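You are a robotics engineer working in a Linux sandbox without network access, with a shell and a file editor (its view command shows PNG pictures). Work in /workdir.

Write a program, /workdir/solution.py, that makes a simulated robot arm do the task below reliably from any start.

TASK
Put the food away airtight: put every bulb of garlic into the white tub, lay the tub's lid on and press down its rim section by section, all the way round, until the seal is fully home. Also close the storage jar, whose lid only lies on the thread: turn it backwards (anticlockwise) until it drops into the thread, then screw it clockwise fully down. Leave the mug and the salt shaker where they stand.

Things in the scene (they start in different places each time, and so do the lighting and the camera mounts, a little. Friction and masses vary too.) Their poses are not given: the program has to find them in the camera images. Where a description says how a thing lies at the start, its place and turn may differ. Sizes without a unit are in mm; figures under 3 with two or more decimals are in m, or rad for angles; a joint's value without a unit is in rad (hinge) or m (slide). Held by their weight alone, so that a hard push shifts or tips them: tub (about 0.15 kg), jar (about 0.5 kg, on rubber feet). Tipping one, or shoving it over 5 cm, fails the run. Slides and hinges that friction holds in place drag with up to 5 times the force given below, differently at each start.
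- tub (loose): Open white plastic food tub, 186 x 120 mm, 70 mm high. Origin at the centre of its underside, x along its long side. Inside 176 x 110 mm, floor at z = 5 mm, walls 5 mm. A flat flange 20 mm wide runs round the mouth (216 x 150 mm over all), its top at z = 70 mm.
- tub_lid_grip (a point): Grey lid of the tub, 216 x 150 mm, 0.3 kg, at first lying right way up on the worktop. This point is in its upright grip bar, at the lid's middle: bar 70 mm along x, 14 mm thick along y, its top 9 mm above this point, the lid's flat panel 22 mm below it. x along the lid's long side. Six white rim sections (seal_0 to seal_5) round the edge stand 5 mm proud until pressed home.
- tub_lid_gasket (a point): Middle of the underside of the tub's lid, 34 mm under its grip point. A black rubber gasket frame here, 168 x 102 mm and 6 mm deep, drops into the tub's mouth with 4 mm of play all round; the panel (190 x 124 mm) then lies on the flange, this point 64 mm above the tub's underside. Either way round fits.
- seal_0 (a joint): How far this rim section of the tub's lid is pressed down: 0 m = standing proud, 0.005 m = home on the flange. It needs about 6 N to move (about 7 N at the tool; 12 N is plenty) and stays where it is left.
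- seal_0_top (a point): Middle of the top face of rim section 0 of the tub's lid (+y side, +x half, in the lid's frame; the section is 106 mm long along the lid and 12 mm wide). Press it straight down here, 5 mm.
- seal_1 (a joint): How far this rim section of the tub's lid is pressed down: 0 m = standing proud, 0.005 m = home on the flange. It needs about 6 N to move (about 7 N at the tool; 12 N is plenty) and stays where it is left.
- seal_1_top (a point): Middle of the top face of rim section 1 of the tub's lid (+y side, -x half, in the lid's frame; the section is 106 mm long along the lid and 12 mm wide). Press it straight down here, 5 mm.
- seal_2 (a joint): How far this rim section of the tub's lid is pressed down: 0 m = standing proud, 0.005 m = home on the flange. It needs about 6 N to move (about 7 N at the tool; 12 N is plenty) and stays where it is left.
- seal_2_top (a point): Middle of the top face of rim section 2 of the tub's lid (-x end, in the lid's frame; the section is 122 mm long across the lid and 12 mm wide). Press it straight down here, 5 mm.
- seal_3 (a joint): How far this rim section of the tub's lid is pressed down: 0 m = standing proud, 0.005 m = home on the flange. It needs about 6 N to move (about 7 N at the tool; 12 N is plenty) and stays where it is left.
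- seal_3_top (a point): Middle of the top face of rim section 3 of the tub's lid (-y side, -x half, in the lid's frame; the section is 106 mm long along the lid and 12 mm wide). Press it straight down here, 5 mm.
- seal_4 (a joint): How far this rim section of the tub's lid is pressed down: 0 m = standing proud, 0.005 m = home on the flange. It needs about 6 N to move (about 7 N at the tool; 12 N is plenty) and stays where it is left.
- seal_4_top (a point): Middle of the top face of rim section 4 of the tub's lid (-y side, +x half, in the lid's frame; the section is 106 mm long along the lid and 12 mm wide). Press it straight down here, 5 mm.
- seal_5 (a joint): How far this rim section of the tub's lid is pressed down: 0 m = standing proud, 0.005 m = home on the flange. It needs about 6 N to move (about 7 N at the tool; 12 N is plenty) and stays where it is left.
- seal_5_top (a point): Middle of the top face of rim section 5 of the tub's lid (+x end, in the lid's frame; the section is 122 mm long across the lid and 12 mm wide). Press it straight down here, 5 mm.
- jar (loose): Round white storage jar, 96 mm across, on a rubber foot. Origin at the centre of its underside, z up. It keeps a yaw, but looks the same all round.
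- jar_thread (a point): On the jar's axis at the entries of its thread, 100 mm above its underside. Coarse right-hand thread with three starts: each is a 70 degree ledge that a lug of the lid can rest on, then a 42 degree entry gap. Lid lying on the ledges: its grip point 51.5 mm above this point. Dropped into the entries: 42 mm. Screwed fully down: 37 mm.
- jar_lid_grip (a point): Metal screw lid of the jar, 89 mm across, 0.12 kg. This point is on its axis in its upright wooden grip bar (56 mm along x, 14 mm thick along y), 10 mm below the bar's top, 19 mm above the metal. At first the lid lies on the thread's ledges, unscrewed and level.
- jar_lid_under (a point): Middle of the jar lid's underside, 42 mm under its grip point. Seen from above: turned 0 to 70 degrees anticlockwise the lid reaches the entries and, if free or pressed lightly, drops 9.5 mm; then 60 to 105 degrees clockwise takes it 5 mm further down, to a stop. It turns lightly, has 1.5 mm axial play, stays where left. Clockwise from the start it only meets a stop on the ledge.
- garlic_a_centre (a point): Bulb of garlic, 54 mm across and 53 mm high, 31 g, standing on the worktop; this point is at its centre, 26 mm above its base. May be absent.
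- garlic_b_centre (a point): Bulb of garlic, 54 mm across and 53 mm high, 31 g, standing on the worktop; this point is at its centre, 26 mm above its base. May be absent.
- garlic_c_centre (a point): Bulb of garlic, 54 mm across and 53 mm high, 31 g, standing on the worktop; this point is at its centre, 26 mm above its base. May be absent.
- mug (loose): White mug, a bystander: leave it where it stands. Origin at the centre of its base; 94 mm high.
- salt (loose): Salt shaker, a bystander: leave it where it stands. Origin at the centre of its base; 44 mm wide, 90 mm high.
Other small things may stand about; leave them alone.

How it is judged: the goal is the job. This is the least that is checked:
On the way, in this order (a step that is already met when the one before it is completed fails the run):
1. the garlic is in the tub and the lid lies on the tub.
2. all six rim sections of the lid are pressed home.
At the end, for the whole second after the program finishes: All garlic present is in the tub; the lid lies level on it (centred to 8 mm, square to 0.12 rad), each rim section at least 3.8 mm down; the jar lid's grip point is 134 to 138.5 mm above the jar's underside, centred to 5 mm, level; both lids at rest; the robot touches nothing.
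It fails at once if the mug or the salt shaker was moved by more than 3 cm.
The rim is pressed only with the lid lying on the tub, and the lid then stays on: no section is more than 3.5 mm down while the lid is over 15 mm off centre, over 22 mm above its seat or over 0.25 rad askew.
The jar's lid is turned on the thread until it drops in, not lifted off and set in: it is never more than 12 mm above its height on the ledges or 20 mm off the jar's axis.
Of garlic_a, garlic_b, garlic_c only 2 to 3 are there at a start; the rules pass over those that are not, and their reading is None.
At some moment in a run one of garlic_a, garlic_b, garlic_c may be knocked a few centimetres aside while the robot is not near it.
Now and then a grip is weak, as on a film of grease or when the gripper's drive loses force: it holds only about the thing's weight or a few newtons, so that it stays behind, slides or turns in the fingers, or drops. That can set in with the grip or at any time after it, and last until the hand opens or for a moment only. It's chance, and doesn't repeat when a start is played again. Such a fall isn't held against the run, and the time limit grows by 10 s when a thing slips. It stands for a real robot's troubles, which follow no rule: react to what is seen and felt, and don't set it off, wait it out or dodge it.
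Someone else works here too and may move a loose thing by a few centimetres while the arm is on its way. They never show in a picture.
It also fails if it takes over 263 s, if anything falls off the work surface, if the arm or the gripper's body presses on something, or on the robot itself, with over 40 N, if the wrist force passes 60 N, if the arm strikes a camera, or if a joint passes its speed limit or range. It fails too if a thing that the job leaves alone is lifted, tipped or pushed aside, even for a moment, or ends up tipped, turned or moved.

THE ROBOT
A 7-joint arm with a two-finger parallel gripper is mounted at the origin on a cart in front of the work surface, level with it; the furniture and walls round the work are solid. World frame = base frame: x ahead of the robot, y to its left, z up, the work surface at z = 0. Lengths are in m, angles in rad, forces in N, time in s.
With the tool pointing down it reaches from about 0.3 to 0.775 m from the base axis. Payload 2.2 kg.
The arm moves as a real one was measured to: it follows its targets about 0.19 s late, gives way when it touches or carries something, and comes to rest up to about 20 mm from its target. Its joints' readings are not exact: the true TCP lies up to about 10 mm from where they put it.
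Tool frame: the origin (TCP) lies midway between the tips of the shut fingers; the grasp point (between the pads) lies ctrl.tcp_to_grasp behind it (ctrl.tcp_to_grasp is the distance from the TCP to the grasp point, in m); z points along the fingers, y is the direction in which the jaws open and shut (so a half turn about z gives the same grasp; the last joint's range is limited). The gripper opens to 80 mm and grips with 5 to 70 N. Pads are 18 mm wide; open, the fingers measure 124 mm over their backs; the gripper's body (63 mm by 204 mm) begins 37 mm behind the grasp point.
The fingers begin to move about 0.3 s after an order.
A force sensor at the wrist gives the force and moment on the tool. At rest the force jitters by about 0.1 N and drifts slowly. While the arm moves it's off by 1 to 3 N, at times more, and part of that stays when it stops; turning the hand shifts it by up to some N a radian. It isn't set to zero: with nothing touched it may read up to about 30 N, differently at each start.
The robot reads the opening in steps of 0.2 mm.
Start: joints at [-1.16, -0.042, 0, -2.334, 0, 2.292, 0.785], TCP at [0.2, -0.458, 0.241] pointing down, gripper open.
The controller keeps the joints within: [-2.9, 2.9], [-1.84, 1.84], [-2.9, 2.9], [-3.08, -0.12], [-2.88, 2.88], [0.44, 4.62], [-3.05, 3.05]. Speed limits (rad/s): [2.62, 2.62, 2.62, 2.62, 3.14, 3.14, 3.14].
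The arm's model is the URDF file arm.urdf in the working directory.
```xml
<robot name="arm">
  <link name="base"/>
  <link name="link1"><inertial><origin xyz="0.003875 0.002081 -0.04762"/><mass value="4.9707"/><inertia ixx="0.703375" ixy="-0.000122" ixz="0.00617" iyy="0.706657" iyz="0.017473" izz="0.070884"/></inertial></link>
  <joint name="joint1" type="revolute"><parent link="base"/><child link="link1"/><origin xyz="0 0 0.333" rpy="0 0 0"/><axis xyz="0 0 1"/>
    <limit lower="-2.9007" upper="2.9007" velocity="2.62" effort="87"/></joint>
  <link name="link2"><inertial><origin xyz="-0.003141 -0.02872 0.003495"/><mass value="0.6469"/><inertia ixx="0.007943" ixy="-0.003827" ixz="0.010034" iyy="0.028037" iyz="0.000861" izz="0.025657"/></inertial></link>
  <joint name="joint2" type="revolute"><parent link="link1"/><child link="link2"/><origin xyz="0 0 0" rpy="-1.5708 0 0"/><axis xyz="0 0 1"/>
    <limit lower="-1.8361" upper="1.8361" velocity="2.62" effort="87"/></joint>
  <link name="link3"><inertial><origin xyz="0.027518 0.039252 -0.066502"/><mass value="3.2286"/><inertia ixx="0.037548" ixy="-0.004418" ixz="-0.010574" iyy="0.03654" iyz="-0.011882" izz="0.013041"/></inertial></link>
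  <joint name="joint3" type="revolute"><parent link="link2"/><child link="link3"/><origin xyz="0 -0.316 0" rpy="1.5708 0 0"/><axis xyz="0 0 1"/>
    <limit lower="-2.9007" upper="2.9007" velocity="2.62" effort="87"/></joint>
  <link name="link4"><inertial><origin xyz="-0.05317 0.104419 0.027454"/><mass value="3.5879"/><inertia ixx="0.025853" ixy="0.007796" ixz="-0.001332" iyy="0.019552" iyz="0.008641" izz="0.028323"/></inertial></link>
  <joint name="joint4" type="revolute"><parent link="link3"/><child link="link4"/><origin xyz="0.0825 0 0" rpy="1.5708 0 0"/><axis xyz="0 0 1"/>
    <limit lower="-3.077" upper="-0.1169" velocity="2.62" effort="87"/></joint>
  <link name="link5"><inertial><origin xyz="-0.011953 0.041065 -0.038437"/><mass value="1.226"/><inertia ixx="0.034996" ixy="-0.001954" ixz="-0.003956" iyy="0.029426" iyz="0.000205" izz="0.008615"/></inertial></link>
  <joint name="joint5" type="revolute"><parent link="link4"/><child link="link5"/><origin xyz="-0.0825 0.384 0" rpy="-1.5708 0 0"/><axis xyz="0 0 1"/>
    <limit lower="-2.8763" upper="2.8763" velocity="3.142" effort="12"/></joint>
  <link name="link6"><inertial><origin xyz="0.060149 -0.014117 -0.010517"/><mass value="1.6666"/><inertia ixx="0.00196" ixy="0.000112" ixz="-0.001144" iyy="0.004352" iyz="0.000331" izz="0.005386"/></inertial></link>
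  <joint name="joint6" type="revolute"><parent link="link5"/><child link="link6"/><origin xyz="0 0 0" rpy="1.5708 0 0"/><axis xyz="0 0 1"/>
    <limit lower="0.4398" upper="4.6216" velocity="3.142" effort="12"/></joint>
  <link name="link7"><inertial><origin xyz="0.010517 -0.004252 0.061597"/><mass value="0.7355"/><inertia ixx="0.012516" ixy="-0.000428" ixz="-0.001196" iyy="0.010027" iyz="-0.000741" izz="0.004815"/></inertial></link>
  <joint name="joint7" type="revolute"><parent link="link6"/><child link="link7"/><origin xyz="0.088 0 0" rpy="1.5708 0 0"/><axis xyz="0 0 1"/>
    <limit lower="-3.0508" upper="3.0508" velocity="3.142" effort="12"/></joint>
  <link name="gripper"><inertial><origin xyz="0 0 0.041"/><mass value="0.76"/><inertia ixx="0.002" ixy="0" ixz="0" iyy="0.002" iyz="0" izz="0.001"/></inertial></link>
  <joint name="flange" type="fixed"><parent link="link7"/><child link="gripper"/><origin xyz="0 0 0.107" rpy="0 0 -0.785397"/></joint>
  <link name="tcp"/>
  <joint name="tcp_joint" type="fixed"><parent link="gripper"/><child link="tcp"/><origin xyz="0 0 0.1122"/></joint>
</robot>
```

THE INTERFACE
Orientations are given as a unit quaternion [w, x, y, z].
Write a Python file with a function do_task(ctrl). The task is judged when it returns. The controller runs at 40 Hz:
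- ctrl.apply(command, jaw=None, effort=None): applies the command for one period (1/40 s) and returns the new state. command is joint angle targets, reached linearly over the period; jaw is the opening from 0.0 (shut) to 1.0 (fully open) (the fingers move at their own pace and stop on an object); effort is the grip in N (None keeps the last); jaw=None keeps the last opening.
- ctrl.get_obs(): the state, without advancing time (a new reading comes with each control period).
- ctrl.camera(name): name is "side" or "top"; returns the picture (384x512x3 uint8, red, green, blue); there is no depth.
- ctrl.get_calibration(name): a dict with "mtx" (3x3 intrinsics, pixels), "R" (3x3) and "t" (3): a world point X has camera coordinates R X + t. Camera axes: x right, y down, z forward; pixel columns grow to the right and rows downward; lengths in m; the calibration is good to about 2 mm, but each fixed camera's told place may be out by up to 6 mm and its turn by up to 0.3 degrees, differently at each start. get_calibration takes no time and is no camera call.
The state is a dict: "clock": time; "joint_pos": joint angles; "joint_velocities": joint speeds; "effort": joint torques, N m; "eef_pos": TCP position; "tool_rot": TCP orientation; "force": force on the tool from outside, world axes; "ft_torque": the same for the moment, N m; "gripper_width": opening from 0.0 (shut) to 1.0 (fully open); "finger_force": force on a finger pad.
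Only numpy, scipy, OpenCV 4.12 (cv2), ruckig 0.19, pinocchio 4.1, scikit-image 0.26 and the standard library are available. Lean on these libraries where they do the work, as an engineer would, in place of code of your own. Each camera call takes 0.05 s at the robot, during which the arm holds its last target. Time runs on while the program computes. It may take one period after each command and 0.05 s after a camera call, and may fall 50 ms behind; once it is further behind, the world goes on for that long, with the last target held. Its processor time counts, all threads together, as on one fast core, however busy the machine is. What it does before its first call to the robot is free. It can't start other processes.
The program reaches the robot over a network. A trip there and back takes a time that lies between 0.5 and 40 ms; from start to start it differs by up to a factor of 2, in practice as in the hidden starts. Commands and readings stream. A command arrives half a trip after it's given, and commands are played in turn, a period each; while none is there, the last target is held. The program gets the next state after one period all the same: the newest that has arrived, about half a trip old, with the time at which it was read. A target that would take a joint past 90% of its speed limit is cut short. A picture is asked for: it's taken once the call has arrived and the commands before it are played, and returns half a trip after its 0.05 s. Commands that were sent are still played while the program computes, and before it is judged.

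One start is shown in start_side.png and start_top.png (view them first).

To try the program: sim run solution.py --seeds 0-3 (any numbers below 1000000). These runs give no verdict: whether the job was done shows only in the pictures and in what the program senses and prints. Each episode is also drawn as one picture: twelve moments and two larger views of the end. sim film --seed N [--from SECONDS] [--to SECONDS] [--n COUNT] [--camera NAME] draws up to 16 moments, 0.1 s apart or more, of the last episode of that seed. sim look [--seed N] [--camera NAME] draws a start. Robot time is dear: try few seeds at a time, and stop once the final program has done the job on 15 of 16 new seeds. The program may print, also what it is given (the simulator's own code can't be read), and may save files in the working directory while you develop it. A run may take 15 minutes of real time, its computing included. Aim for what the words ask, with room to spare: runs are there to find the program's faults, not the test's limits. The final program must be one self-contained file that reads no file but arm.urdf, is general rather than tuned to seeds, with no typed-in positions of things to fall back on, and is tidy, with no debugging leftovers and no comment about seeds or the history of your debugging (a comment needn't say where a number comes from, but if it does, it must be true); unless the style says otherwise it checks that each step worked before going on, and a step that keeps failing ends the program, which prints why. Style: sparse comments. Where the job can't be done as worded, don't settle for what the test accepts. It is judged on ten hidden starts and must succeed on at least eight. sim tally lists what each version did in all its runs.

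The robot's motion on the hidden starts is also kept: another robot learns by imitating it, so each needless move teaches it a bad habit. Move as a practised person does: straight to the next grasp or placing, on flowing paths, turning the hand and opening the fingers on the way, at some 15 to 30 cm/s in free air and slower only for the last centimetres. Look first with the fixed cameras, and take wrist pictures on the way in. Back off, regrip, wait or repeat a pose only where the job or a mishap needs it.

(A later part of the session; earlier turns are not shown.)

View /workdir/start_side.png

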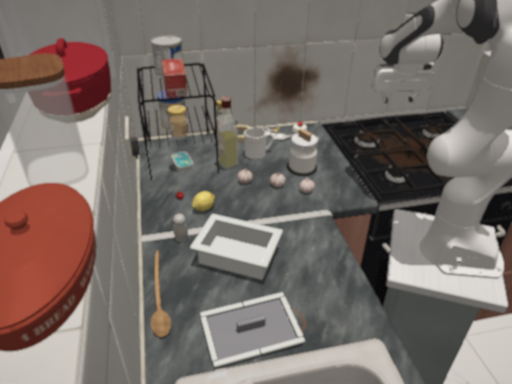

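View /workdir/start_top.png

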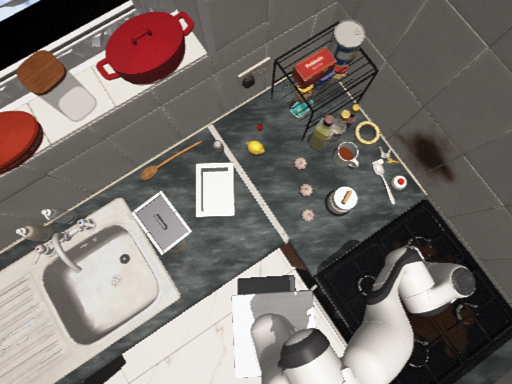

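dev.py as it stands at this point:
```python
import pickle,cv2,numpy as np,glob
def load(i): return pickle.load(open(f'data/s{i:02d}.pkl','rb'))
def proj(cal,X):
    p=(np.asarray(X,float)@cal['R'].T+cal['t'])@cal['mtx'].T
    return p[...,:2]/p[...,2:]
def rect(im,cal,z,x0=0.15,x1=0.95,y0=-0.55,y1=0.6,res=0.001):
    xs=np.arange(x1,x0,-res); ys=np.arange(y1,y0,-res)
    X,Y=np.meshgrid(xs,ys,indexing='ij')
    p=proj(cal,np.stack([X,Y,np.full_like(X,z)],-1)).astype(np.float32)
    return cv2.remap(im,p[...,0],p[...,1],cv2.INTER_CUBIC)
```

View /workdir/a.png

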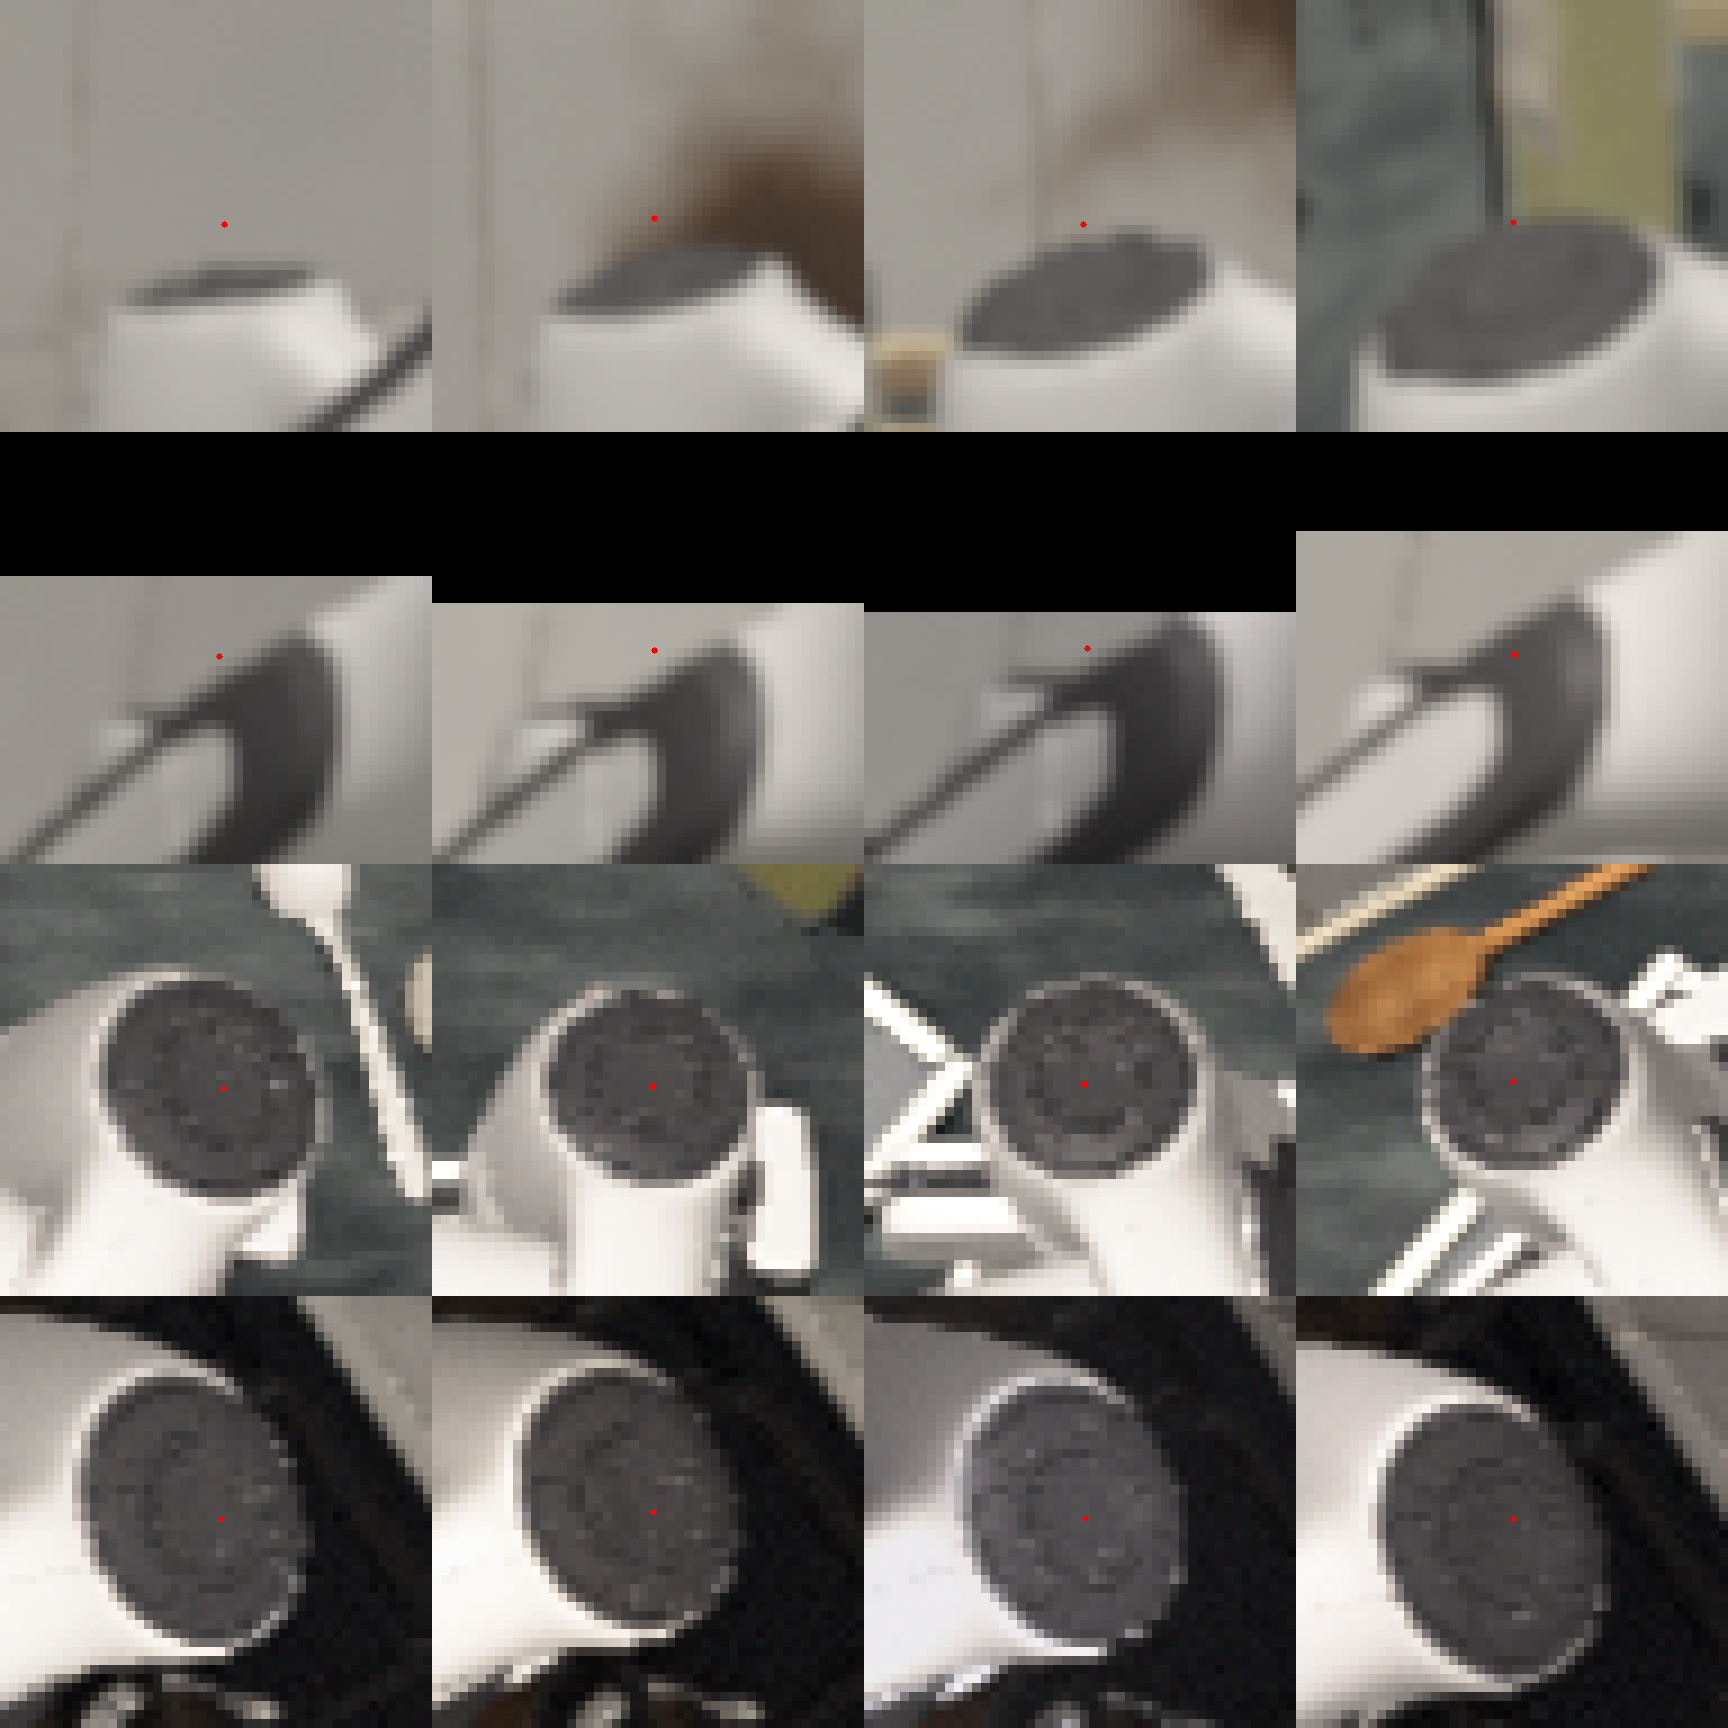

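```bash
cd /workdir; cat > p_head.py <<'E'
"""Close the jar, put the garlic into the tub, lay the tub's lid on and press its rim home.

Things are located by fitting edge models to the two fixed cameras. The dark cap on the wrist is
fitted the same way, which gives the offset between the joint readings and the cameras' frame.
A pose is [x, y, z, yaw, tilt about x, tilt about y].
"""
from collections import deque
from dataclasses import dataclass

import cv2
import numpy as np
import pinocchio as pin
import ruckig
from scipy import ndimage
from scipy.optimize import least_squares
from skimage.feature import peak_local_max

cv2.setNumThreads(1)

E
cat > p_see.py <<'E'
def orientation(pose):
    return pin.exp3(np.array([pose[4], pose[5], 0.0])) @ rot_z(pose[3])


def place(pose, points):
    return np.asarray(points, float) @ orientation(pose).T + pose[:3]


def ramp(x, low, high):
    return np.clip((x - low) / (high - low), 0, 1)


def corners(half_x, half_y, *heights):
    return np.array([[x, y, z] for z in heights for x in (-half_x, half_x) for y in (-half_y, half_y)])


@dataclass
class Edge:
    """Samples of a level outline; normals point from its bright to its dark side."""
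    points: np.ndarray
    normals: np.ndarray
    weight: float = 1.0
    facing: tuple = (-np.inf, np.inf)  # used where the tangent of the view angle along the normal is in this range
    channel: str = "grey"


def rectangle(half_x, half_y, z, sign=1, spacing=0.008):
    points, normals = [], []
    for axis, (out, along) in enumerate(((half_x, half_y), (half_y, half_x))):
        for side in (-1, 1):
            for s in np.linspace(-1, 1, int(2 * along / spacing) + 2)[1:-1] * along:
                points.append([side * out, s, z] if axis == 0 else [s, side * out, z])
                normals.append(sign * side * np.eye(3)[axis])
    return np.array(points), np.array(normals)


def circle(radius, z, sign=1):
    angles = np.linspace(0, 2 * np.pi, 40, endpoint=False)
    normals = np.c_[np.cos(angles), np.sin(angles), 0 * angles]
    return radius * normals + [0, 0, z], sign * normals


AWAY, TOWARDS = (-np.inf, 0.05), (0.05, np.inf)
RIM_TOP = 0.019
TUB = [Edge(*rectangle(0.108, 0.075, 0.070), 1.0, AWAY), Edge(*rectangle(0.108, 0.075, 0.070), 0.6, TOWARDS),
       Edge(*rectangle(0.088, 0.055, 0.070, -1), 0.8, (0.1, np.inf)),
       Edge(*rectangle(0.093, 0.060, 0.0), 0.4, (0.5, np.inf))]
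LID = [Edge(*rectangle(0.108, 0.075, RIM_TOP), 1.0, AWAY), Edge(*rectangle(0.108, 0.075, RIM_TOP - 0.003), 0.5, TOWARDS),
       Edge(*rectangle(0.096, 0.063, RIM_TOP, -1), 1.0, AWAY), Edge(*rectangle(0.096, 0.063, RIM_TOP - 0.002, -1), 0.5, TOWARDS)]
JAR = [Edge(*circle(0.0445, 0.1325), 1.0, AWAY), Edge(*circle(0.0445, 0.1325), 0.5, TOWARDS),
       Edge(*rectangle(0.028, 0.007, 0.1615, spacing=0.004), 1.0, AWAY, "wood"),
       Edge(*rectangle(0.028, 0.007, 0.1325, spacing=0.004), 0.6, TOWARDS, "wood")]
CAP = [Edge(*circle(0.035, 0.0, -1))]
CAP_IN_WRIST = pin.SE3(pin.exp3(np.array([0, 0, -0.2])) @ pin.exp3(np.array([-np.pi / 2, 0, 0])), np.array([0.088, 0.055, 0.0]))


class Camera:
    def __init__(self, calibration):
        self.K, self.R, self.t = (np.array(calibration[key], float) for key in ("mtx", "R", "t"))
        self.balance = None

    @property
    def centre(self):
        return -self.R.T @ self.t

    def project(self, points):
        p = (points @ self.R.T + self.t) @ self.K.T
        return p[..., :2] / p[..., 2:]

    def sample(self, image, pixels):
        return cv2.remap(image, pixels.astype(np.float32), None, cv2.INTER_LINEAR)

    def rectify(self, image, grid, z):
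        """The image as seen on the level plane at height z; rows run along x, columns along y."""
        to_world = np.array([[0, grid.step, grid.low[0]], [grid.step, 0, grid.low[1]], [0, 0, z]])
        H = self.K @ (self.R @ to_world + np.outer(self.t, [0, 0, 1]))
        return cv2.warpPerspective(image, H, grid.shape[::-1], flags=cv2.INTER_LINEAR | cv2.WARP_INVERSE_MAP)

    def load(self, picture):
        rgb = picture.astype(np.float32)
        red, green, blue = cv2.split(cv2.GaussianBlur(rgb, (3, 3), 0.7) + 12)
        redness, yellowness = cv2.log(red / green), cv2.log(green / blue)
        self.grey = cv2.transform(rgb, np.full((1, 3), 1 / 3))
        if self.balance is None:
            worktop = [self.rectify(c, WORKSPACE, 0.0) for c in (self.grey, redness, yellowness)]
            self.balance = [np.median(c[WORKSPACE.in_reach]) for c in worktop]
        self.redness, self.yellowness = redness - self.balance[1], yellowness - self.balance[2]
        self.wood = 250 * np.clip(self.redness + self.yellowness, 0, 0.6) + 40
        self.hidden = np.zeros(self.grey.shape, np.float32)

    def silhouette(self, points, mask):
        cv2.fillConvexPoly(mask, cv2.convexHull(np.round(self.project(points)).astype(np.int32)), 1.0)
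        return mask

    def hide_arm(self, capsules):
        for a, b, radius in capsules:
            balls = np.linspace(a, b, 8)
            sizes = self.K[0, 0] * radius / (balls @ self.R[2] + self.t[2])
            for pixel, size in zip(self.project(balls), sizes):
                cv2.circle(self.hidden, (int(pixel[0] + 0.5), int(pixel[1] + 0.5)), int(size + 1), 1.0, -1)


class Grid:
    def __init__(self, low, high, step):
        self.low, self.step = np.array(low, float), step
        self.shape = tuple(int(n) + 1 for n in np.round((np.array(high) - self.low) / step))
        self.xy = self.low + step * np.moveaxis(np.indices(self.shape), 0, -1)
        reach = np.hypot(self.xy[..., 0], self.xy[..., 1])
        self.in_reach = (reach > 0.3) & (reach < 0.78)

    def lookup(self, values, xy):
        return ndimage.map_coordinates(values, np.moveaxis((xy - self.low) / self.step, -1, 0), order=1, mode="nearest")


WORKSPACE = Grid((0.15, -0.62), (0.90, 0.62), 0.004)


def arm_capsules(q, offset):
    pin.framesForwardKinematics(MODEL, DATA, q)
    shoulder, upper, elbow, forearm, wrist = (DATA.oMi[j] for j in (2, 3, 4, 5, 6))
    tool = DATA.oMf[TCP]
    parts = [(shoulder, (0, 0, 0), upper, (0, 0, 0), 0.10), (upper, (0, 0, 0), elbow, (0, 0, 0), 0.10),
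             (elbow, (0, 0, 0), forearm, (0, 0, -0.22), 0.085), (forearm, (0, 0.03, -0.22), forearm, (0, 0.08, 0), 0.06),
             (forearm, (0, 0.06, 0), wrist, (0.02, 0, 0), 0.06), (wrist, (0.088, 0.035, 0), tool, (0, 0, -0.13), 0.052),
             (tool, (0, -0.075, -0.078), tool, (0, 0.075, -0.078), 0.038), (tool, (0, -0.04, -0.02), tool, (0, 0.04, -0.02), 0.022)]
    return [(A.act(np.array(a, float)) + offset, B.act(np.array(b, float)) + offset, r) for A, a, B, b, r in parts]


@dataclass
class Fit:
    pose: np.ndarray
    support: float  # share of the outline in view that lies on a picture edge
    seen: float  # share of the outline that is in view


def measure_edges(camera, model, pose, reach, masked):
    """For each sample in view: the point, its picture normal, the edge found within reach, its clarity and weight."""
    rows, total = [], 0.0
    steps = np.arange(-reach - 1, reach + 1.01, 0.5)
    R = orientation(pose)
    for edge in model:
        points, normals = edge.points @ R.T + pose[:3], edge.normals @ R.T
        view = camera.centre - points
        facing = np.sum(view * normals, 1) / (view @ R[:, 2])
        used = (facing >= edge.facing[0]) & (facing < edge.facing[1])
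        total += edge.weight * used.sum()
        if masked:
            used &= camera.sample(camera.hidden, camera.project(points)[None])[0] < 0.1
        if not used.any():
            continue
        points, normals = points[used], normals[used]
        pixels = camera.project(points)
        along = camera.project(points + 1e-3 * normals @ pin.skew(R[:, 2])) - pixels
        along /= np.linalg.norm(along, axis=1, keepdims=True)
        across = along[:, ::-1] * [1, -1]
        across *= np.sign(np.sum(across * (camera.project(points + 1e-3 * normals) - pixels), 1))[:, None]
        line = pixels[:, None] + steps[:, None] * across[:, None]
        profile = sum(camera.sample(getattr(camera, edge.channel), line + s * along[:, None]) for s in (-0.7, 0, 0.7)) / 3
        fall = profile[:, :-3] - profile[:, 3:]
        i = np.arange(len(points))
        k = np.argmax(fall[:, 1:-1], 1) + 1
        before, peak, after = fall[i, k - 1], fall[i, k], fall[i, k + 1]
        shift = steps[k] + 0.75 + 0.25 * (after - before) / np.maximum(2 * peak - before - after, 1e-3)
        clarity = ramp(peak / (profile[i, k] + 20), 0.03, 0.12) * (peak >= np.maximum(before, after))
        rows.append(np.c_[points, across, np.sum(across * pixels, 1) + shift, clarity, np.full(len(i), edge.weight)])
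    return np.vstack(rows) if rows else np.zeros((0, 8)), total


PLANAR = (0.05, 0.05, 0, 0.5, 0, 0)


def fit(cameras, model, guess, spread=PLANAR, reaches=(3, 1.5), masked=True):
    """Robust edge fit of a pose; spread is how far each coordinate is expected to lie from the guess."""
    pose, spread = np.array(guess, float), np.array(spread, float)
    free = spread > 0
    for reach in reaches:
        errors, slopes, clarity, weights, total = [], [], [], [], 0.0
        for camera in cameras:
            rows, count = measure_edges(camera, model, pose, reach, masked)
            points, across = rows[:, :3], rows[:, 3:5]
            pixels = camera.project(points)
            per_metre = np.stack([np.sum(across * (camera.project(points + d) - pixels), 1) for d in 1e-4 * np.eye(3)], 1) / 1e-4
            slopes.append(np.c_[per_metre, np.cross(points - pose[:3], per_metre)[:, [2, 0, 1]]][:, free])
            errors.append(rows[:, 5] - np.sum(across * pixels, 1))
            clarity.append(rows[:, 6])
            weights.append(rows[:, 7])
            total += count
        errors, slopes, clarity, weights = map(np.concatenate, (errors, slopes, clarity, weights))
        left = errors
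        for scale in reach * np.array([0.7, 0.45, 0.3, 0.3]):
            w = clarity * weights / (1 + (left / scale) ** 2) ** 2
            change = np.linalg.solve(slopes.T * w @ slopes + np.diag(spread[free] ** -2.0),
                                     slopes.T * w @ errors + (guess - pose)[free] / spread[free] ** 2)
            left = errors - slopes @ change
        pose[free] += change
    support = np.sum(weights * clarity * (np.abs(left) < 0.8)) / max(weights.sum(), 1e-6)
    return Fit(pose, support, weights.sum() / total)


def search(cameras, edges, grid, yaws, z=0.0, count=3):
    """The poses on the grid at which the outline best matches the pictures' gradients."""
    field = 0
    for camera in cameras:
        view = cv2.GaussianBlur(cv2.log(camera.rectify(camera.grey, grid, z + edges[0].points[0, 2]) + 20), (5, 5), 0.8)
        gradient = np.dstack([cv2.Sobel(view, cv2.CV_32F, 0, 1), cv2.Sobel(view, cv2.CV_32F, 1, 0)])
        shown = 1 - camera.rectify(camera.hidden, grid, z + edges[0].points[0, 2])
        field = field - gradient * (shown / np.sqrt(np.sum(gradient ** 2, 2) + 0.5))[..., None]
    points, normals = np.vstack([e.points for e in edges]), np.vstack([e.normals for e in edges])
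    half = int(np.linalg.norm(points[:, :2], axis=1).max() / grid.step) + 1
    field = np.pad(field, ((half, half), (half, half), (0, 0)))
    scores = np.zeros((len(yaws), *grid.shape), np.float32)
    for score, yaw in zip(scores, yaws):
        cells = np.round((points @ rot_z(yaw).T)[:, :2] / grid.step).astype(int) + half
        template = np.zeros((2 * half + 1, 2 * half + 1, 2), np.float32)
        template[cells[:, 0], cells[:, 1]] = (normals @ rot_z(yaw).T)[:, :2]
        score[:] = cv2.matchTemplate(field, template, cv2.TM_CCORR)
    peaks = peak_local_max(scores.max(0) * grid.in_reach, min_distance=4, num_peaks=count, exclude_border=False)
    return [np.array([*grid.xy[i, j], z, yaws[scores[:, i, j].argmax()], 0, 0]) for i, j in peaks]
E
cat > t_see.py <<'E'
import time
for f in('p_head.py','p_arm.py','p_see.py'): exec(open(f).read())
from dev import load
np.set_printoptions(precision=1,suppress=True,linewidth=200)
def draw(cam,img,model,pose,S):
    for e in model:
        P=place(pose,e.points); N=e.normals@orientation(pose).T; v=cam.centre-P; f=(v*N).sum(1)/v[:,2]
        for u in cam.project(P[(f>=e.facing[0])&(f<e.facing[1])]): cv2.circle(img,tuple(np.round((u+.5)*S-.5).astype(int)),1,(0,0,255),-1)
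if __name__=='__main__':
  res=[];ims=[]
  for i in range(20):
    d=load(i); cams=[Camera(d['cal_'+n]) for n in('top','side')]; t0=time.process_time()
    for c,n in zip(cams,('top','side')): c.load(d[n][0]); c.hide_arm(arm_capsules(d['obs']['joint_pos'],0))
    t1=time.process_time();out=[];s=''
    for name,model,ed in(('tub',TUB,[TUB[0],TUB[2]]),('lid',LID,[LID[0],LID[2]]),('jar',JAR,JAR[:1])):
        if name=='jar':
            c=[p+[0,0,0,y,0,0] for p in search(cams[:1],ed,WORKSPACE,[0],count=4) for y in np.arange(0,np.pi,.5)]
        else: c=search(cams,ed,WORKSPACE,np.arange(0,np.pi,.1),count=2)
        fs=sorted([fit(cams[:1],model,p,reaches=(3,3,1.5)) for p in c],key=lambda f:-f.support*f.seen)
        a=fs[0]; b=fit(cams[1:],model,a.pose,reaches=(5,3,1.5)); out.append((a.pose,b.pose))
        s+=f' | {name} {a.pose[[0,1]]*1e3} {a.pose[3]:.2f} s{a.support:.2f}/{fs[1].support:.2f} {b.support:.2f} d{(b.pose-a.pose)[[0,1,3]]*1e3}'
    print(i,'%.3f %.3f'%(t1-t0,time.process_time()-t1),s); res.append(out)
    if i in(1,2,10,14):
        r=[]
        for k,(c,n) in enumerate(zip(cams,('top','side'))):
            im=cv2.resize(d[n][0][...,::-1],None,fx=3,fy=3,interpolation=cv2.INTER_CUBIC)
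            for m,o in zip((TUB,LID,JAR),out): draw(c,im,m,o[k],3)
            r.append(im[330:830,380:1200] if k==0 else im[330:1100,380:1200])
        ims.append(np.vstack(r))
  cv2.imwrite('a.png',np.hstack(ims[:2]));cv2.imwrite('b.png',np.hstack(ims[2:]))
  r=np.array(res); dd=(r[:,:,1]-r[:,:,0])[...,[0,1,3]]*1e3; print(dd.mean(0),dd.std(0),(dd[:,1]-dd[:,0]).mean(0),(dd[:,1]-dd[:,0]).std(0))
E
OMP_NUM_THREADS=1 python t_see.py
```

View /workdir/a.png

```text
0 0.017 0.563  | tub [442.2 175.6] 2.95 s1.00/0.13 0.88 d[-8.7 13.7  6. ] | lid [556.6 367.4] 2.48 s1.00/0.40 1.00 d[-10.3   8.3   5.1] | jar [ 432.5 -243.5] 3.20 s0.87/0.85 0.66 d[-6.6 12.7 58.7]
1 0.008 0.606  | tub [434.7 110.7] 0.18 s0.98/0.15 0.75 d[ 1.6 -7.4 -4.3] | lid [511.7 306.3] 2.68 s1.00/0.50 1.00 d[ 3.  -9.2 -1.7] | jar [ 386.  -275.3] 1.56 s0.96/0.96 0.73 d[  0.8   1.6 131.8]
2 0.009 0.583  | tub [548.1 178.4] 2.98 s0.97/0.17 0.83 d[-0.6 12.3 -4.1] | lid [489.5 405.1] 3.04 s1.00/0.41 0.87 d[ 0.6  6.5 -0.7] | jar [ 565.6 -364.7] 3.92 s0.87/0.85 0.47 d[-1.1 35.7  5.9]
3 0.009 0.616  | tub [439.8  14.3] 0.03 s0.96/0.08 0.61 d[0.6 0.6 0. ] | lid [421.  268.2] 2.28 s1.00/0.40 0.99 d[ 0.9  1.6 -4.2] | jar [ 505.4 -315.3] 1.89 s0.97/0.97 0.82 d[  -0.6    8.8 -100.8]
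4 0.008 0.604  | tub [496.6  82.4] 2.97 s0.98/0.06 1.00 d[5.2 4.8 9.4] | lid [502.1 345.8] 0.90 s1.00/0.61 1.00 d[3.9 2.5 5.7] | jar [ 437.7 -247.6] 1.23 s0.90/0.84 0.74 d[  8.    7.3 206.5]
5 0.009 0.611  | tub [594.  115.2] 3.05 s0.98/0.24 0.79 d[ 0.8  3.8 15.7] | lid [419.4 335.1] 1.71 s1.00/0.57 1.00 d[0.2 0.9 6.3] | jar [ 460.1 -324. ] 1.32 s0.75/0.73 0.58 d[  3.4  13.3 -79. ]
6 0.008 0.603  | tub [478.7 193.4] 3.09 s1.00/0.15 0.71 d[-0.6  6.7 -6.5] | lid [486.5 393. ] 2.74 s1.00/0.39 1.00 d[ 1.7  5.3 -8.2] | jar [ 456.  -299.3] -0.74 s0.95/0.95 0.66 d[ -5.1  13.5 -54.3]
7 0.008 0.559  | tub [456.3  78.6] 3.03 s0.98/0.10 0.63 d[-1.8  4.4 -3.3] | lid [523.3 298.8] 2.40 s1.00/0.39 0.99 d[-0.8  1.8 -0.7] | jar [ 479.5 -248.8] 1.00 s0.84/0.80 0.67 d[ -1.6  15.2 -85.8]
8 0.009 0.615  | tub [443.   99.4] 0.12 s0.96/0.14 0.80 d[ -1.3 -10.1   3.8] | lid [519.8 324.1] 2.71 s0.99/0.40 1.00 d[-0.7 -8.1 -1.4] | jar [ 460.  -256.6] 0.65 s0.81/0.79 0.57 d[  0.8 -17.7 460.4]
9 0.009 0.597  | tub [581.4 131.5] 0.11 s0.96/0.15 0.94 d[-8.6 15.6  7.7] | lid [451.1 388.2] 0.97 s0.50/0.37 1.00 d[ 5.7 -0.3  4.6] | jar [ 489.3 -341.5] 0.60 s0.82/0.82 0.28 d[ -8.7  24.3 186.8]
10 0.009 0.591  | tub [518.3  10.1] 3.00 s0.98/0.65 0.94 d[-0.7 11.1  3.7] | lid [424.2 309.1] 2.54 s1.00/0.40 1.00 d[-1.2  6.9  2.9] | jar [ 518.1 -246.6] 1.41 s0.84/0.82 0.70 d[ -1.   28.1 241.5]
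11 0.009 0.604  | tub [522.3 289.9] 3.02 s0.38/0.15 0.11 d[ -1.7  10.9 -88.1] | lid [526.4 298.7] 3.02 s1.00/0.63 0.48 d[-10.5   3.3   1.8] | jar [ 470.6 -359.8] 1.73 s0.95/0.94 0.80 d[17.5 12.3 31.8]
12 0.010 0.575  | tub [515.3 140.3] 3.01 s0.96/0.22 0.64 d[ 0.1  1.6 11.1] | lid [417.5 380.8] 0.70 s1.00/0.43 1.00 d[-0.9 -1.7  8.5] | jar [ 422.9 -308.2] 1.61 s0.86/0.85 0.65 d[ 4.9  6.2 86.5]
13 0.008 0.614  | tub [529.   55.9] 3.04 s0.95/0.27 0.76 d[-7.9 -0.8  5.9] | lid [572.2 298.4] 2.01 s1.00/0.26 0.96 d[-8.6 -3.4  2.6] | jar [ 527.1 -373.8] 1.97 s0.97/0.96 0.85 d[  -7.5   -1.9 -100.2]
14 0.009 0.593  | tub [624.8 164.6] 0.14 s0.94/0.51 0.82 d[ 5.2 -2.9  7.3] | lid [472.6 386. ] 0.63 s1.00/0.58 0.90 d[ 6.8 -6.1  0.5] | jar [ 603.5 -254.9] 0.65 s0.83/0.81 0.42 d[ -2.4   4.1 175.9]
15 0.009 0.587  | tub [483.   60.9] 2.96 s0.97/0.60 0.84 d[-4.2  4.6  5.1] | lid [441.4 312.8] 2.33 s1.00/0.31 1.00 d[-3.2  1.3 -2.3] | jar [ 447.7 -332.4] 2.51 s0.93/0.83 0.72 d[-7.5 12.7 97.6]
16 0.009 0.603  | tub [571.6  15.3] 3.08 s0.96/0.64 0.71 d[ 6.2  1.9 -8.8] | lid [554.5 320. ] 2.07 s1.00/0.58 0.99 d[ 6.8  1.  -0.6] | jar [ 459.3 -280.8] 2.24 s0.97/0.97 0.62 d[   5.8    9.5 -130. ]
17 0.011 0.625  | tub [491.8 123.8] 3.09 s0.96/0.06 0.64 d[ 3.4 -8.5  1.2] | lid [408.9 344.2] 0.81 s1.00/0.27 0.99 d[ 3.  -8.2  3.1] | jar [ 534.1 -384.2] 1.15 s0.85/0.85 0.71 d[  6.9 -15.  119.7]
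18 0.012 0.594  | tub [446.1 182.3] 2.97 s1.00/0.56 0.80 d[-3.   4.5  8.7] | lid [539.3 392.8] 0.03 s1.00/0.74 1.00 d[-1.8  1.4 -0.3] | jar [ 518.6 -299.4] 1.51 s0.82/0.81 0.62 d[ -2.2   5.9 -28. ]
19 0.010 0.613  | tub [611.3 226.8] 2.97 s0.99/0.18 0.74 d[ 3.1 -1.3 -4.2] | lid [486.4 403.5] 0.09 s1.00/0.66 0.90 d[ 3.9 -4.6 -1. ] | jar [ 392.2 -245.9] 1.48 s0.84/0.79 0.66 d[ 3.4  8.8 64.5]
[[-0.7  3.3 -1.7]
 [-0.1 -0.   1. ]
 [ 0.4  9.3 64.5]] [[  4.2   7.1  20.8]
 [  4.9   5.    3.8]
 [  6.2  12.1 142.7]] [ 0.6 -3.3  2.7] [ 3.9  3.6 20.5]
```

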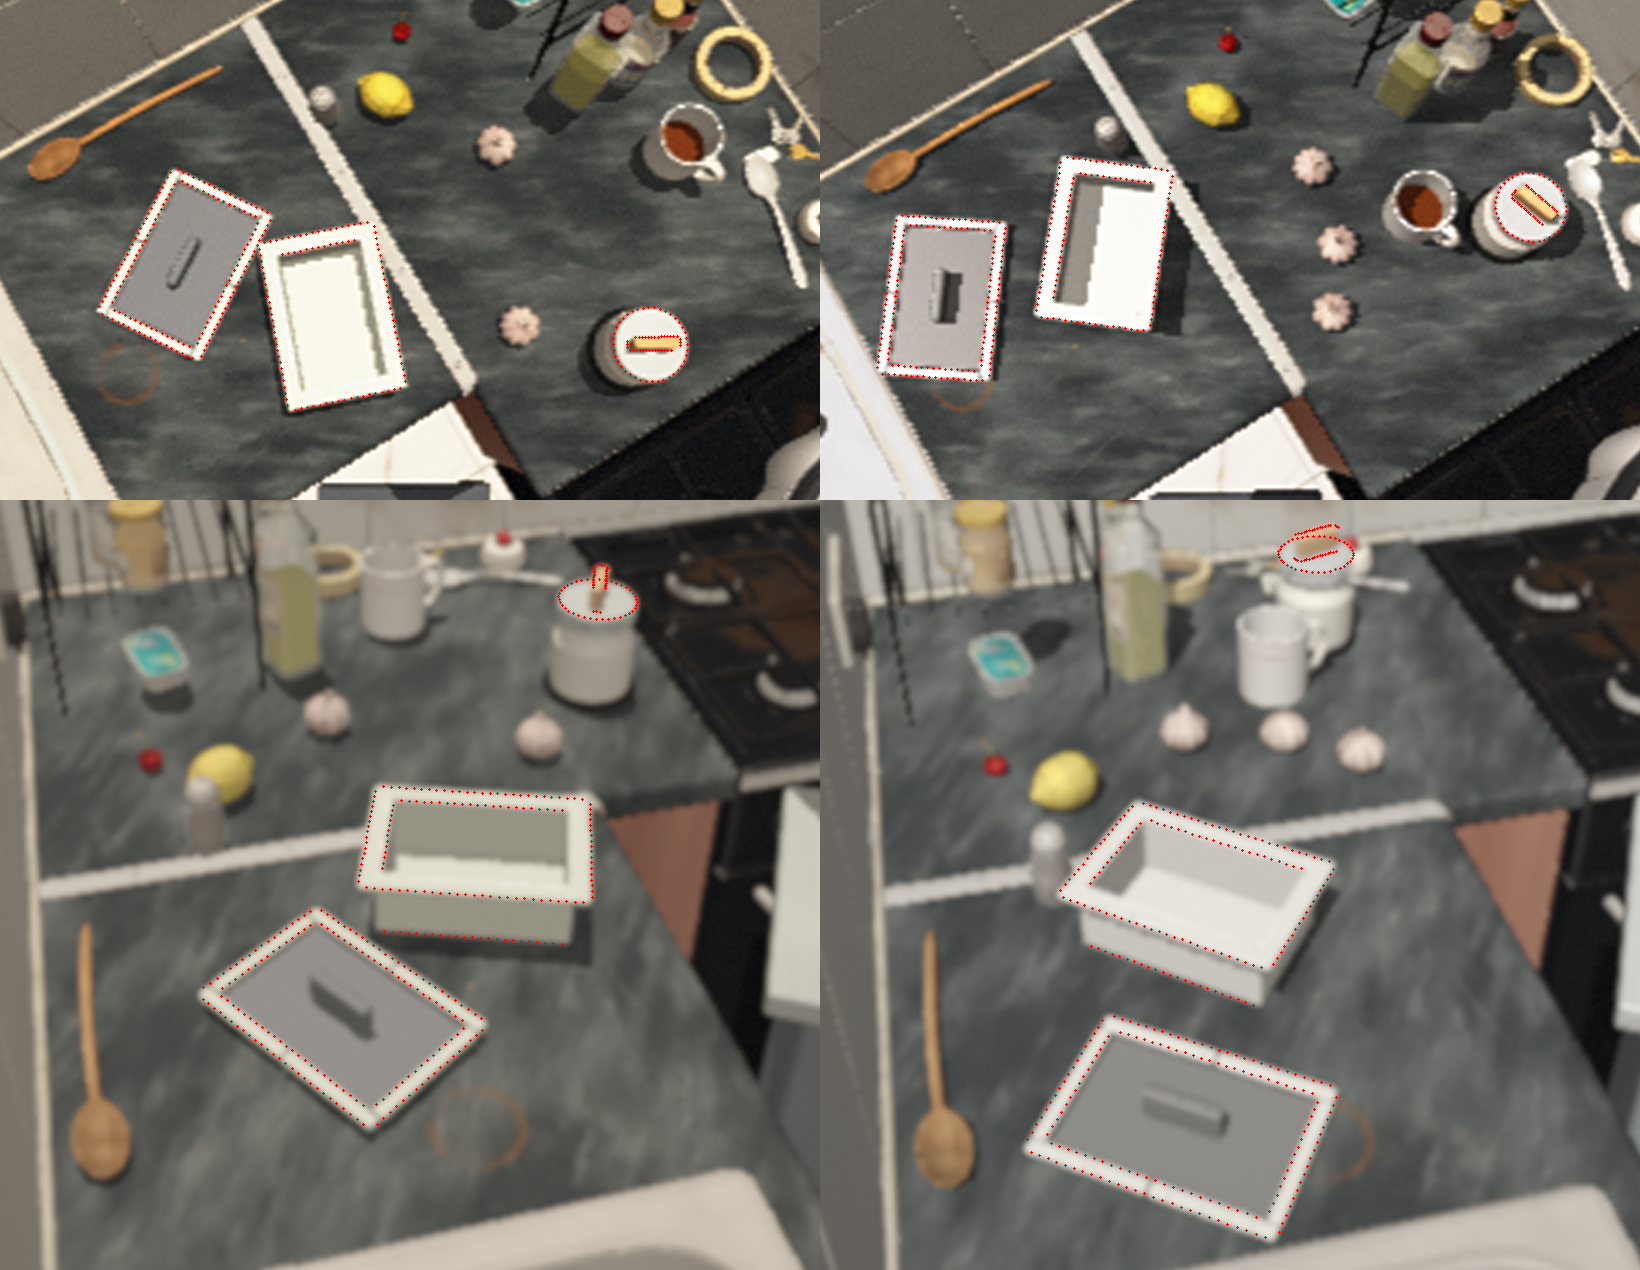

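```bash
cd /workdir; cat >> p_see.py <<'E'


def align(camera, points, pixels):
    """Corrects the camera's told pose so that the points fall on the pixels."""
    R, centre = camera.R, camera.centre

    def misfit(x):
        camera.R = R @ pin.exp3(x[:3])
        camera.t = -camera.R @ (centre + x[3:])
        return np.r_[(camera.project(points) - pixels).ravel() / 0.4, x / 0.004]

    misfit(least_squares(misfit, np.zeros(6), method="lm").x)


def best_fit(cameras, model, guesses, **options):
    return max((fit(cameras, model, guess, **options) for guess in guesses), key=lambda f: f.support * f.seen)


def wrist_cap(q):
    pin.forwardKinematics(MODEL, DATA, q)
    cap = DATA.oMi[6] * CAP_IN_WRIST
    return np.r_[cap.translation, 0.0, pin.log3(pin.Quaternion.FromTwoVectors(np.eye(3)[2], cap.rotation[:, 2].copy()).matrix())[:2]]
E
cat > t_cap.py <<'E'
from t_see import *
import pickle
np.set_printoptions(precision=2)
def setup(d):
    cams=[Camera(d['cal_'+n]) for n in('top','side')]
    for c,n in zip(cams,('top','side')): c.load(d[n][0]); c.hide_arm(arm_capsules(d['obs']['joint_pos'],0))
    P=[];U=[]
    for model,ed,h in((TUB,[TUB[0],TUB[2]],.07),(LID,[LID[0],LID[2]],RIM_TOP)):
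        a=best_fit(cams[:1],model,search(cams[:1],ed,WORKSPACE,np.arange(0,np.pi,.1),count=3),reaches=(3,3,1.5))
        b=fit(cams[1:],model,a.pose,reaches=(6,4,2,1.5)); k=corners(.108,.075,h)
        P.append(place(a.pose,k));U.append(cams[1].project(place(b.pose,k)))
        if a.support<.9 or b.support<.6: print('low',a,b)
    align(cams[1],np.vstack(P),np.vstack(U))
    return cams
if __name__=='__main__':
  cams=setup(load(0))
  log,pics,cal=pickle.load(open('logs/ex1.pkl','rb'))
  for r in(.033,.034,.035,.036):
    CAP=[Edge(*circle(r,0,-1))]; print(r)
    for o,s,t in pics[:6]:
        cams[0].load(t);cams[1].load(s); g=wrist_cap(o['joint_pos'])
        f=fit(cams,CAP,g,(.01,.01,.01,0,.2,.2),(5,4,3,2,1.5,1.5),False); q1=o['joint_pos'][0]
        print((f.pose-g)[:3]*1e3,(rot_z(-q1)@np.r_[f.pose[4:],0])[:2],(rot_z(-q1)@np.r_[g[4:],0])[:2],round(f.support,2))
  out=[]
  for i in range(20):
    d=load(i);cams=setup(d); g=wrist_cap(d['obs']['joint_pos']); f=fit(cams[:1],[Edge(*circle(.035,0,-1))],g,(.01,.01,0,0,0,0),(5,4,3,2,1.5),False); out.append((f.pose-g)[:2]*1e3); print(out[-1],round(f.support,2))
  print(np.mean(out,0),np.std(out,0))
E
OMP_NUM_THREADS=1 python t_cap.py
```

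```text
0.033
[ 1.53  0.9  16.8 ] [0.03 0.2 ] [-0.    0.21] 0.89
[ 1.87 -0.17 15.64] [0.02 0.24] [0.   0.21] 0.8
[ 2.46 -0.03 15.25] [0.03 0.24] [0.   0.21] 0.82
[ 4.03 -1.16 14.63] [0.03 0.22] [-0.    0.21] 0.95
[ 4.71 -1.72 12.8 ] [0.04 0.2 ] [-0.    0.18] 0.85
[ 4.39 -1.61 12.64] [0.06 0.23] [-0.   0.2] 0.77
0.034
[ 3.62 -4.32  1.6 ] [0.07 0.22] [-0.    0.21] 0.5
[ 1.88 -0.65 15.29] [0.04 0.25] [0.   0.21] 0.79
[ 2.67 -0.34 14.23] [0.07 0.24] [0.   0.21] 0.79
[ 4.07 -1.08 14.92] [0.04 0.24] [-0.    0.21] 0.89
[ 4.94 -0.81 13.12] [0.06 0.21] [-0.    0.18] 0.77
[ 5.43 -0.35 12.84] [0.08 0.2 ] [-0.   0.2] 0.7
0.035
[ 4.2  -5.28 -1.19] [0.11 0.25] [-0.    0.21] 0.5
[ 1.73 -2.14 15.81] [0.01 0.27] [0.   0.21] 0.67
[ 2.51 -1.75 14.87] [0.04 0.26] [0.   0.21] 0.68
[ 4.08  0.19 15.5 ] [0.06 0.26] [-0.    0.21] 0.76
[ 5.78 -1.17  7.18] [-0.09  0.28] [-0.    0.18] 0.6
[ 6.37 -1.1   7.55] [-0.05  0.3 ] [-0.   0.2] 0.54
0.036
[ 5.1  -4.45 -0.29] [0.12 0.29] [-0.    0.21] 0.39
[ 1.41 -3.4  16.38] [-0.01  0.29] [0.   0.21] 0.62
[ 2.03 -3.37 15.52] [0.01 0.28] [0.   0.21] 0.63
[ 6.97 -1.97  6.49] [-0.14  0.29] [-0.    0.21] 0.6
[ 7.1  -1.64  5.62] [-0.07  0.32] [-0.    0.18] 0.52
[ 7.45 -1.4   5.91] [-0.05  0.33] [-0.   0.2] 0.49
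[-1.15 -8.55] 0.6
[-6.08 -1.  ] 0.55
[ 0.41 -8.56] 0.6
[ -2.14 -14.24] 0.6
[-9.14 -3.16] 0.57
[-4.35 -5.7 ] 0.55
[ -2.26 -11.21] 0.62
[-1.98 -9.11] 0.57
[ -4.09 -11.45] 0.57
[ 2.73 -5.31] 0.57
[-3.07 -5.84] 0.57
[-8.46 -9.62] 0.55
[-5.6  -2.96] 0.56
[-1.87 -6.69] 0.6
[-2.57 -3.84] 0.57
[-1.73 -6.51] 0.6
[ -6.33 -12.65] 0.6
[-8.45 -4.88] 0.57
[ 0.47 -0.45] 0.55
[ 2.02 -0.46] 0.55
[-3.18 -6.61] [3.3  3.93]
```

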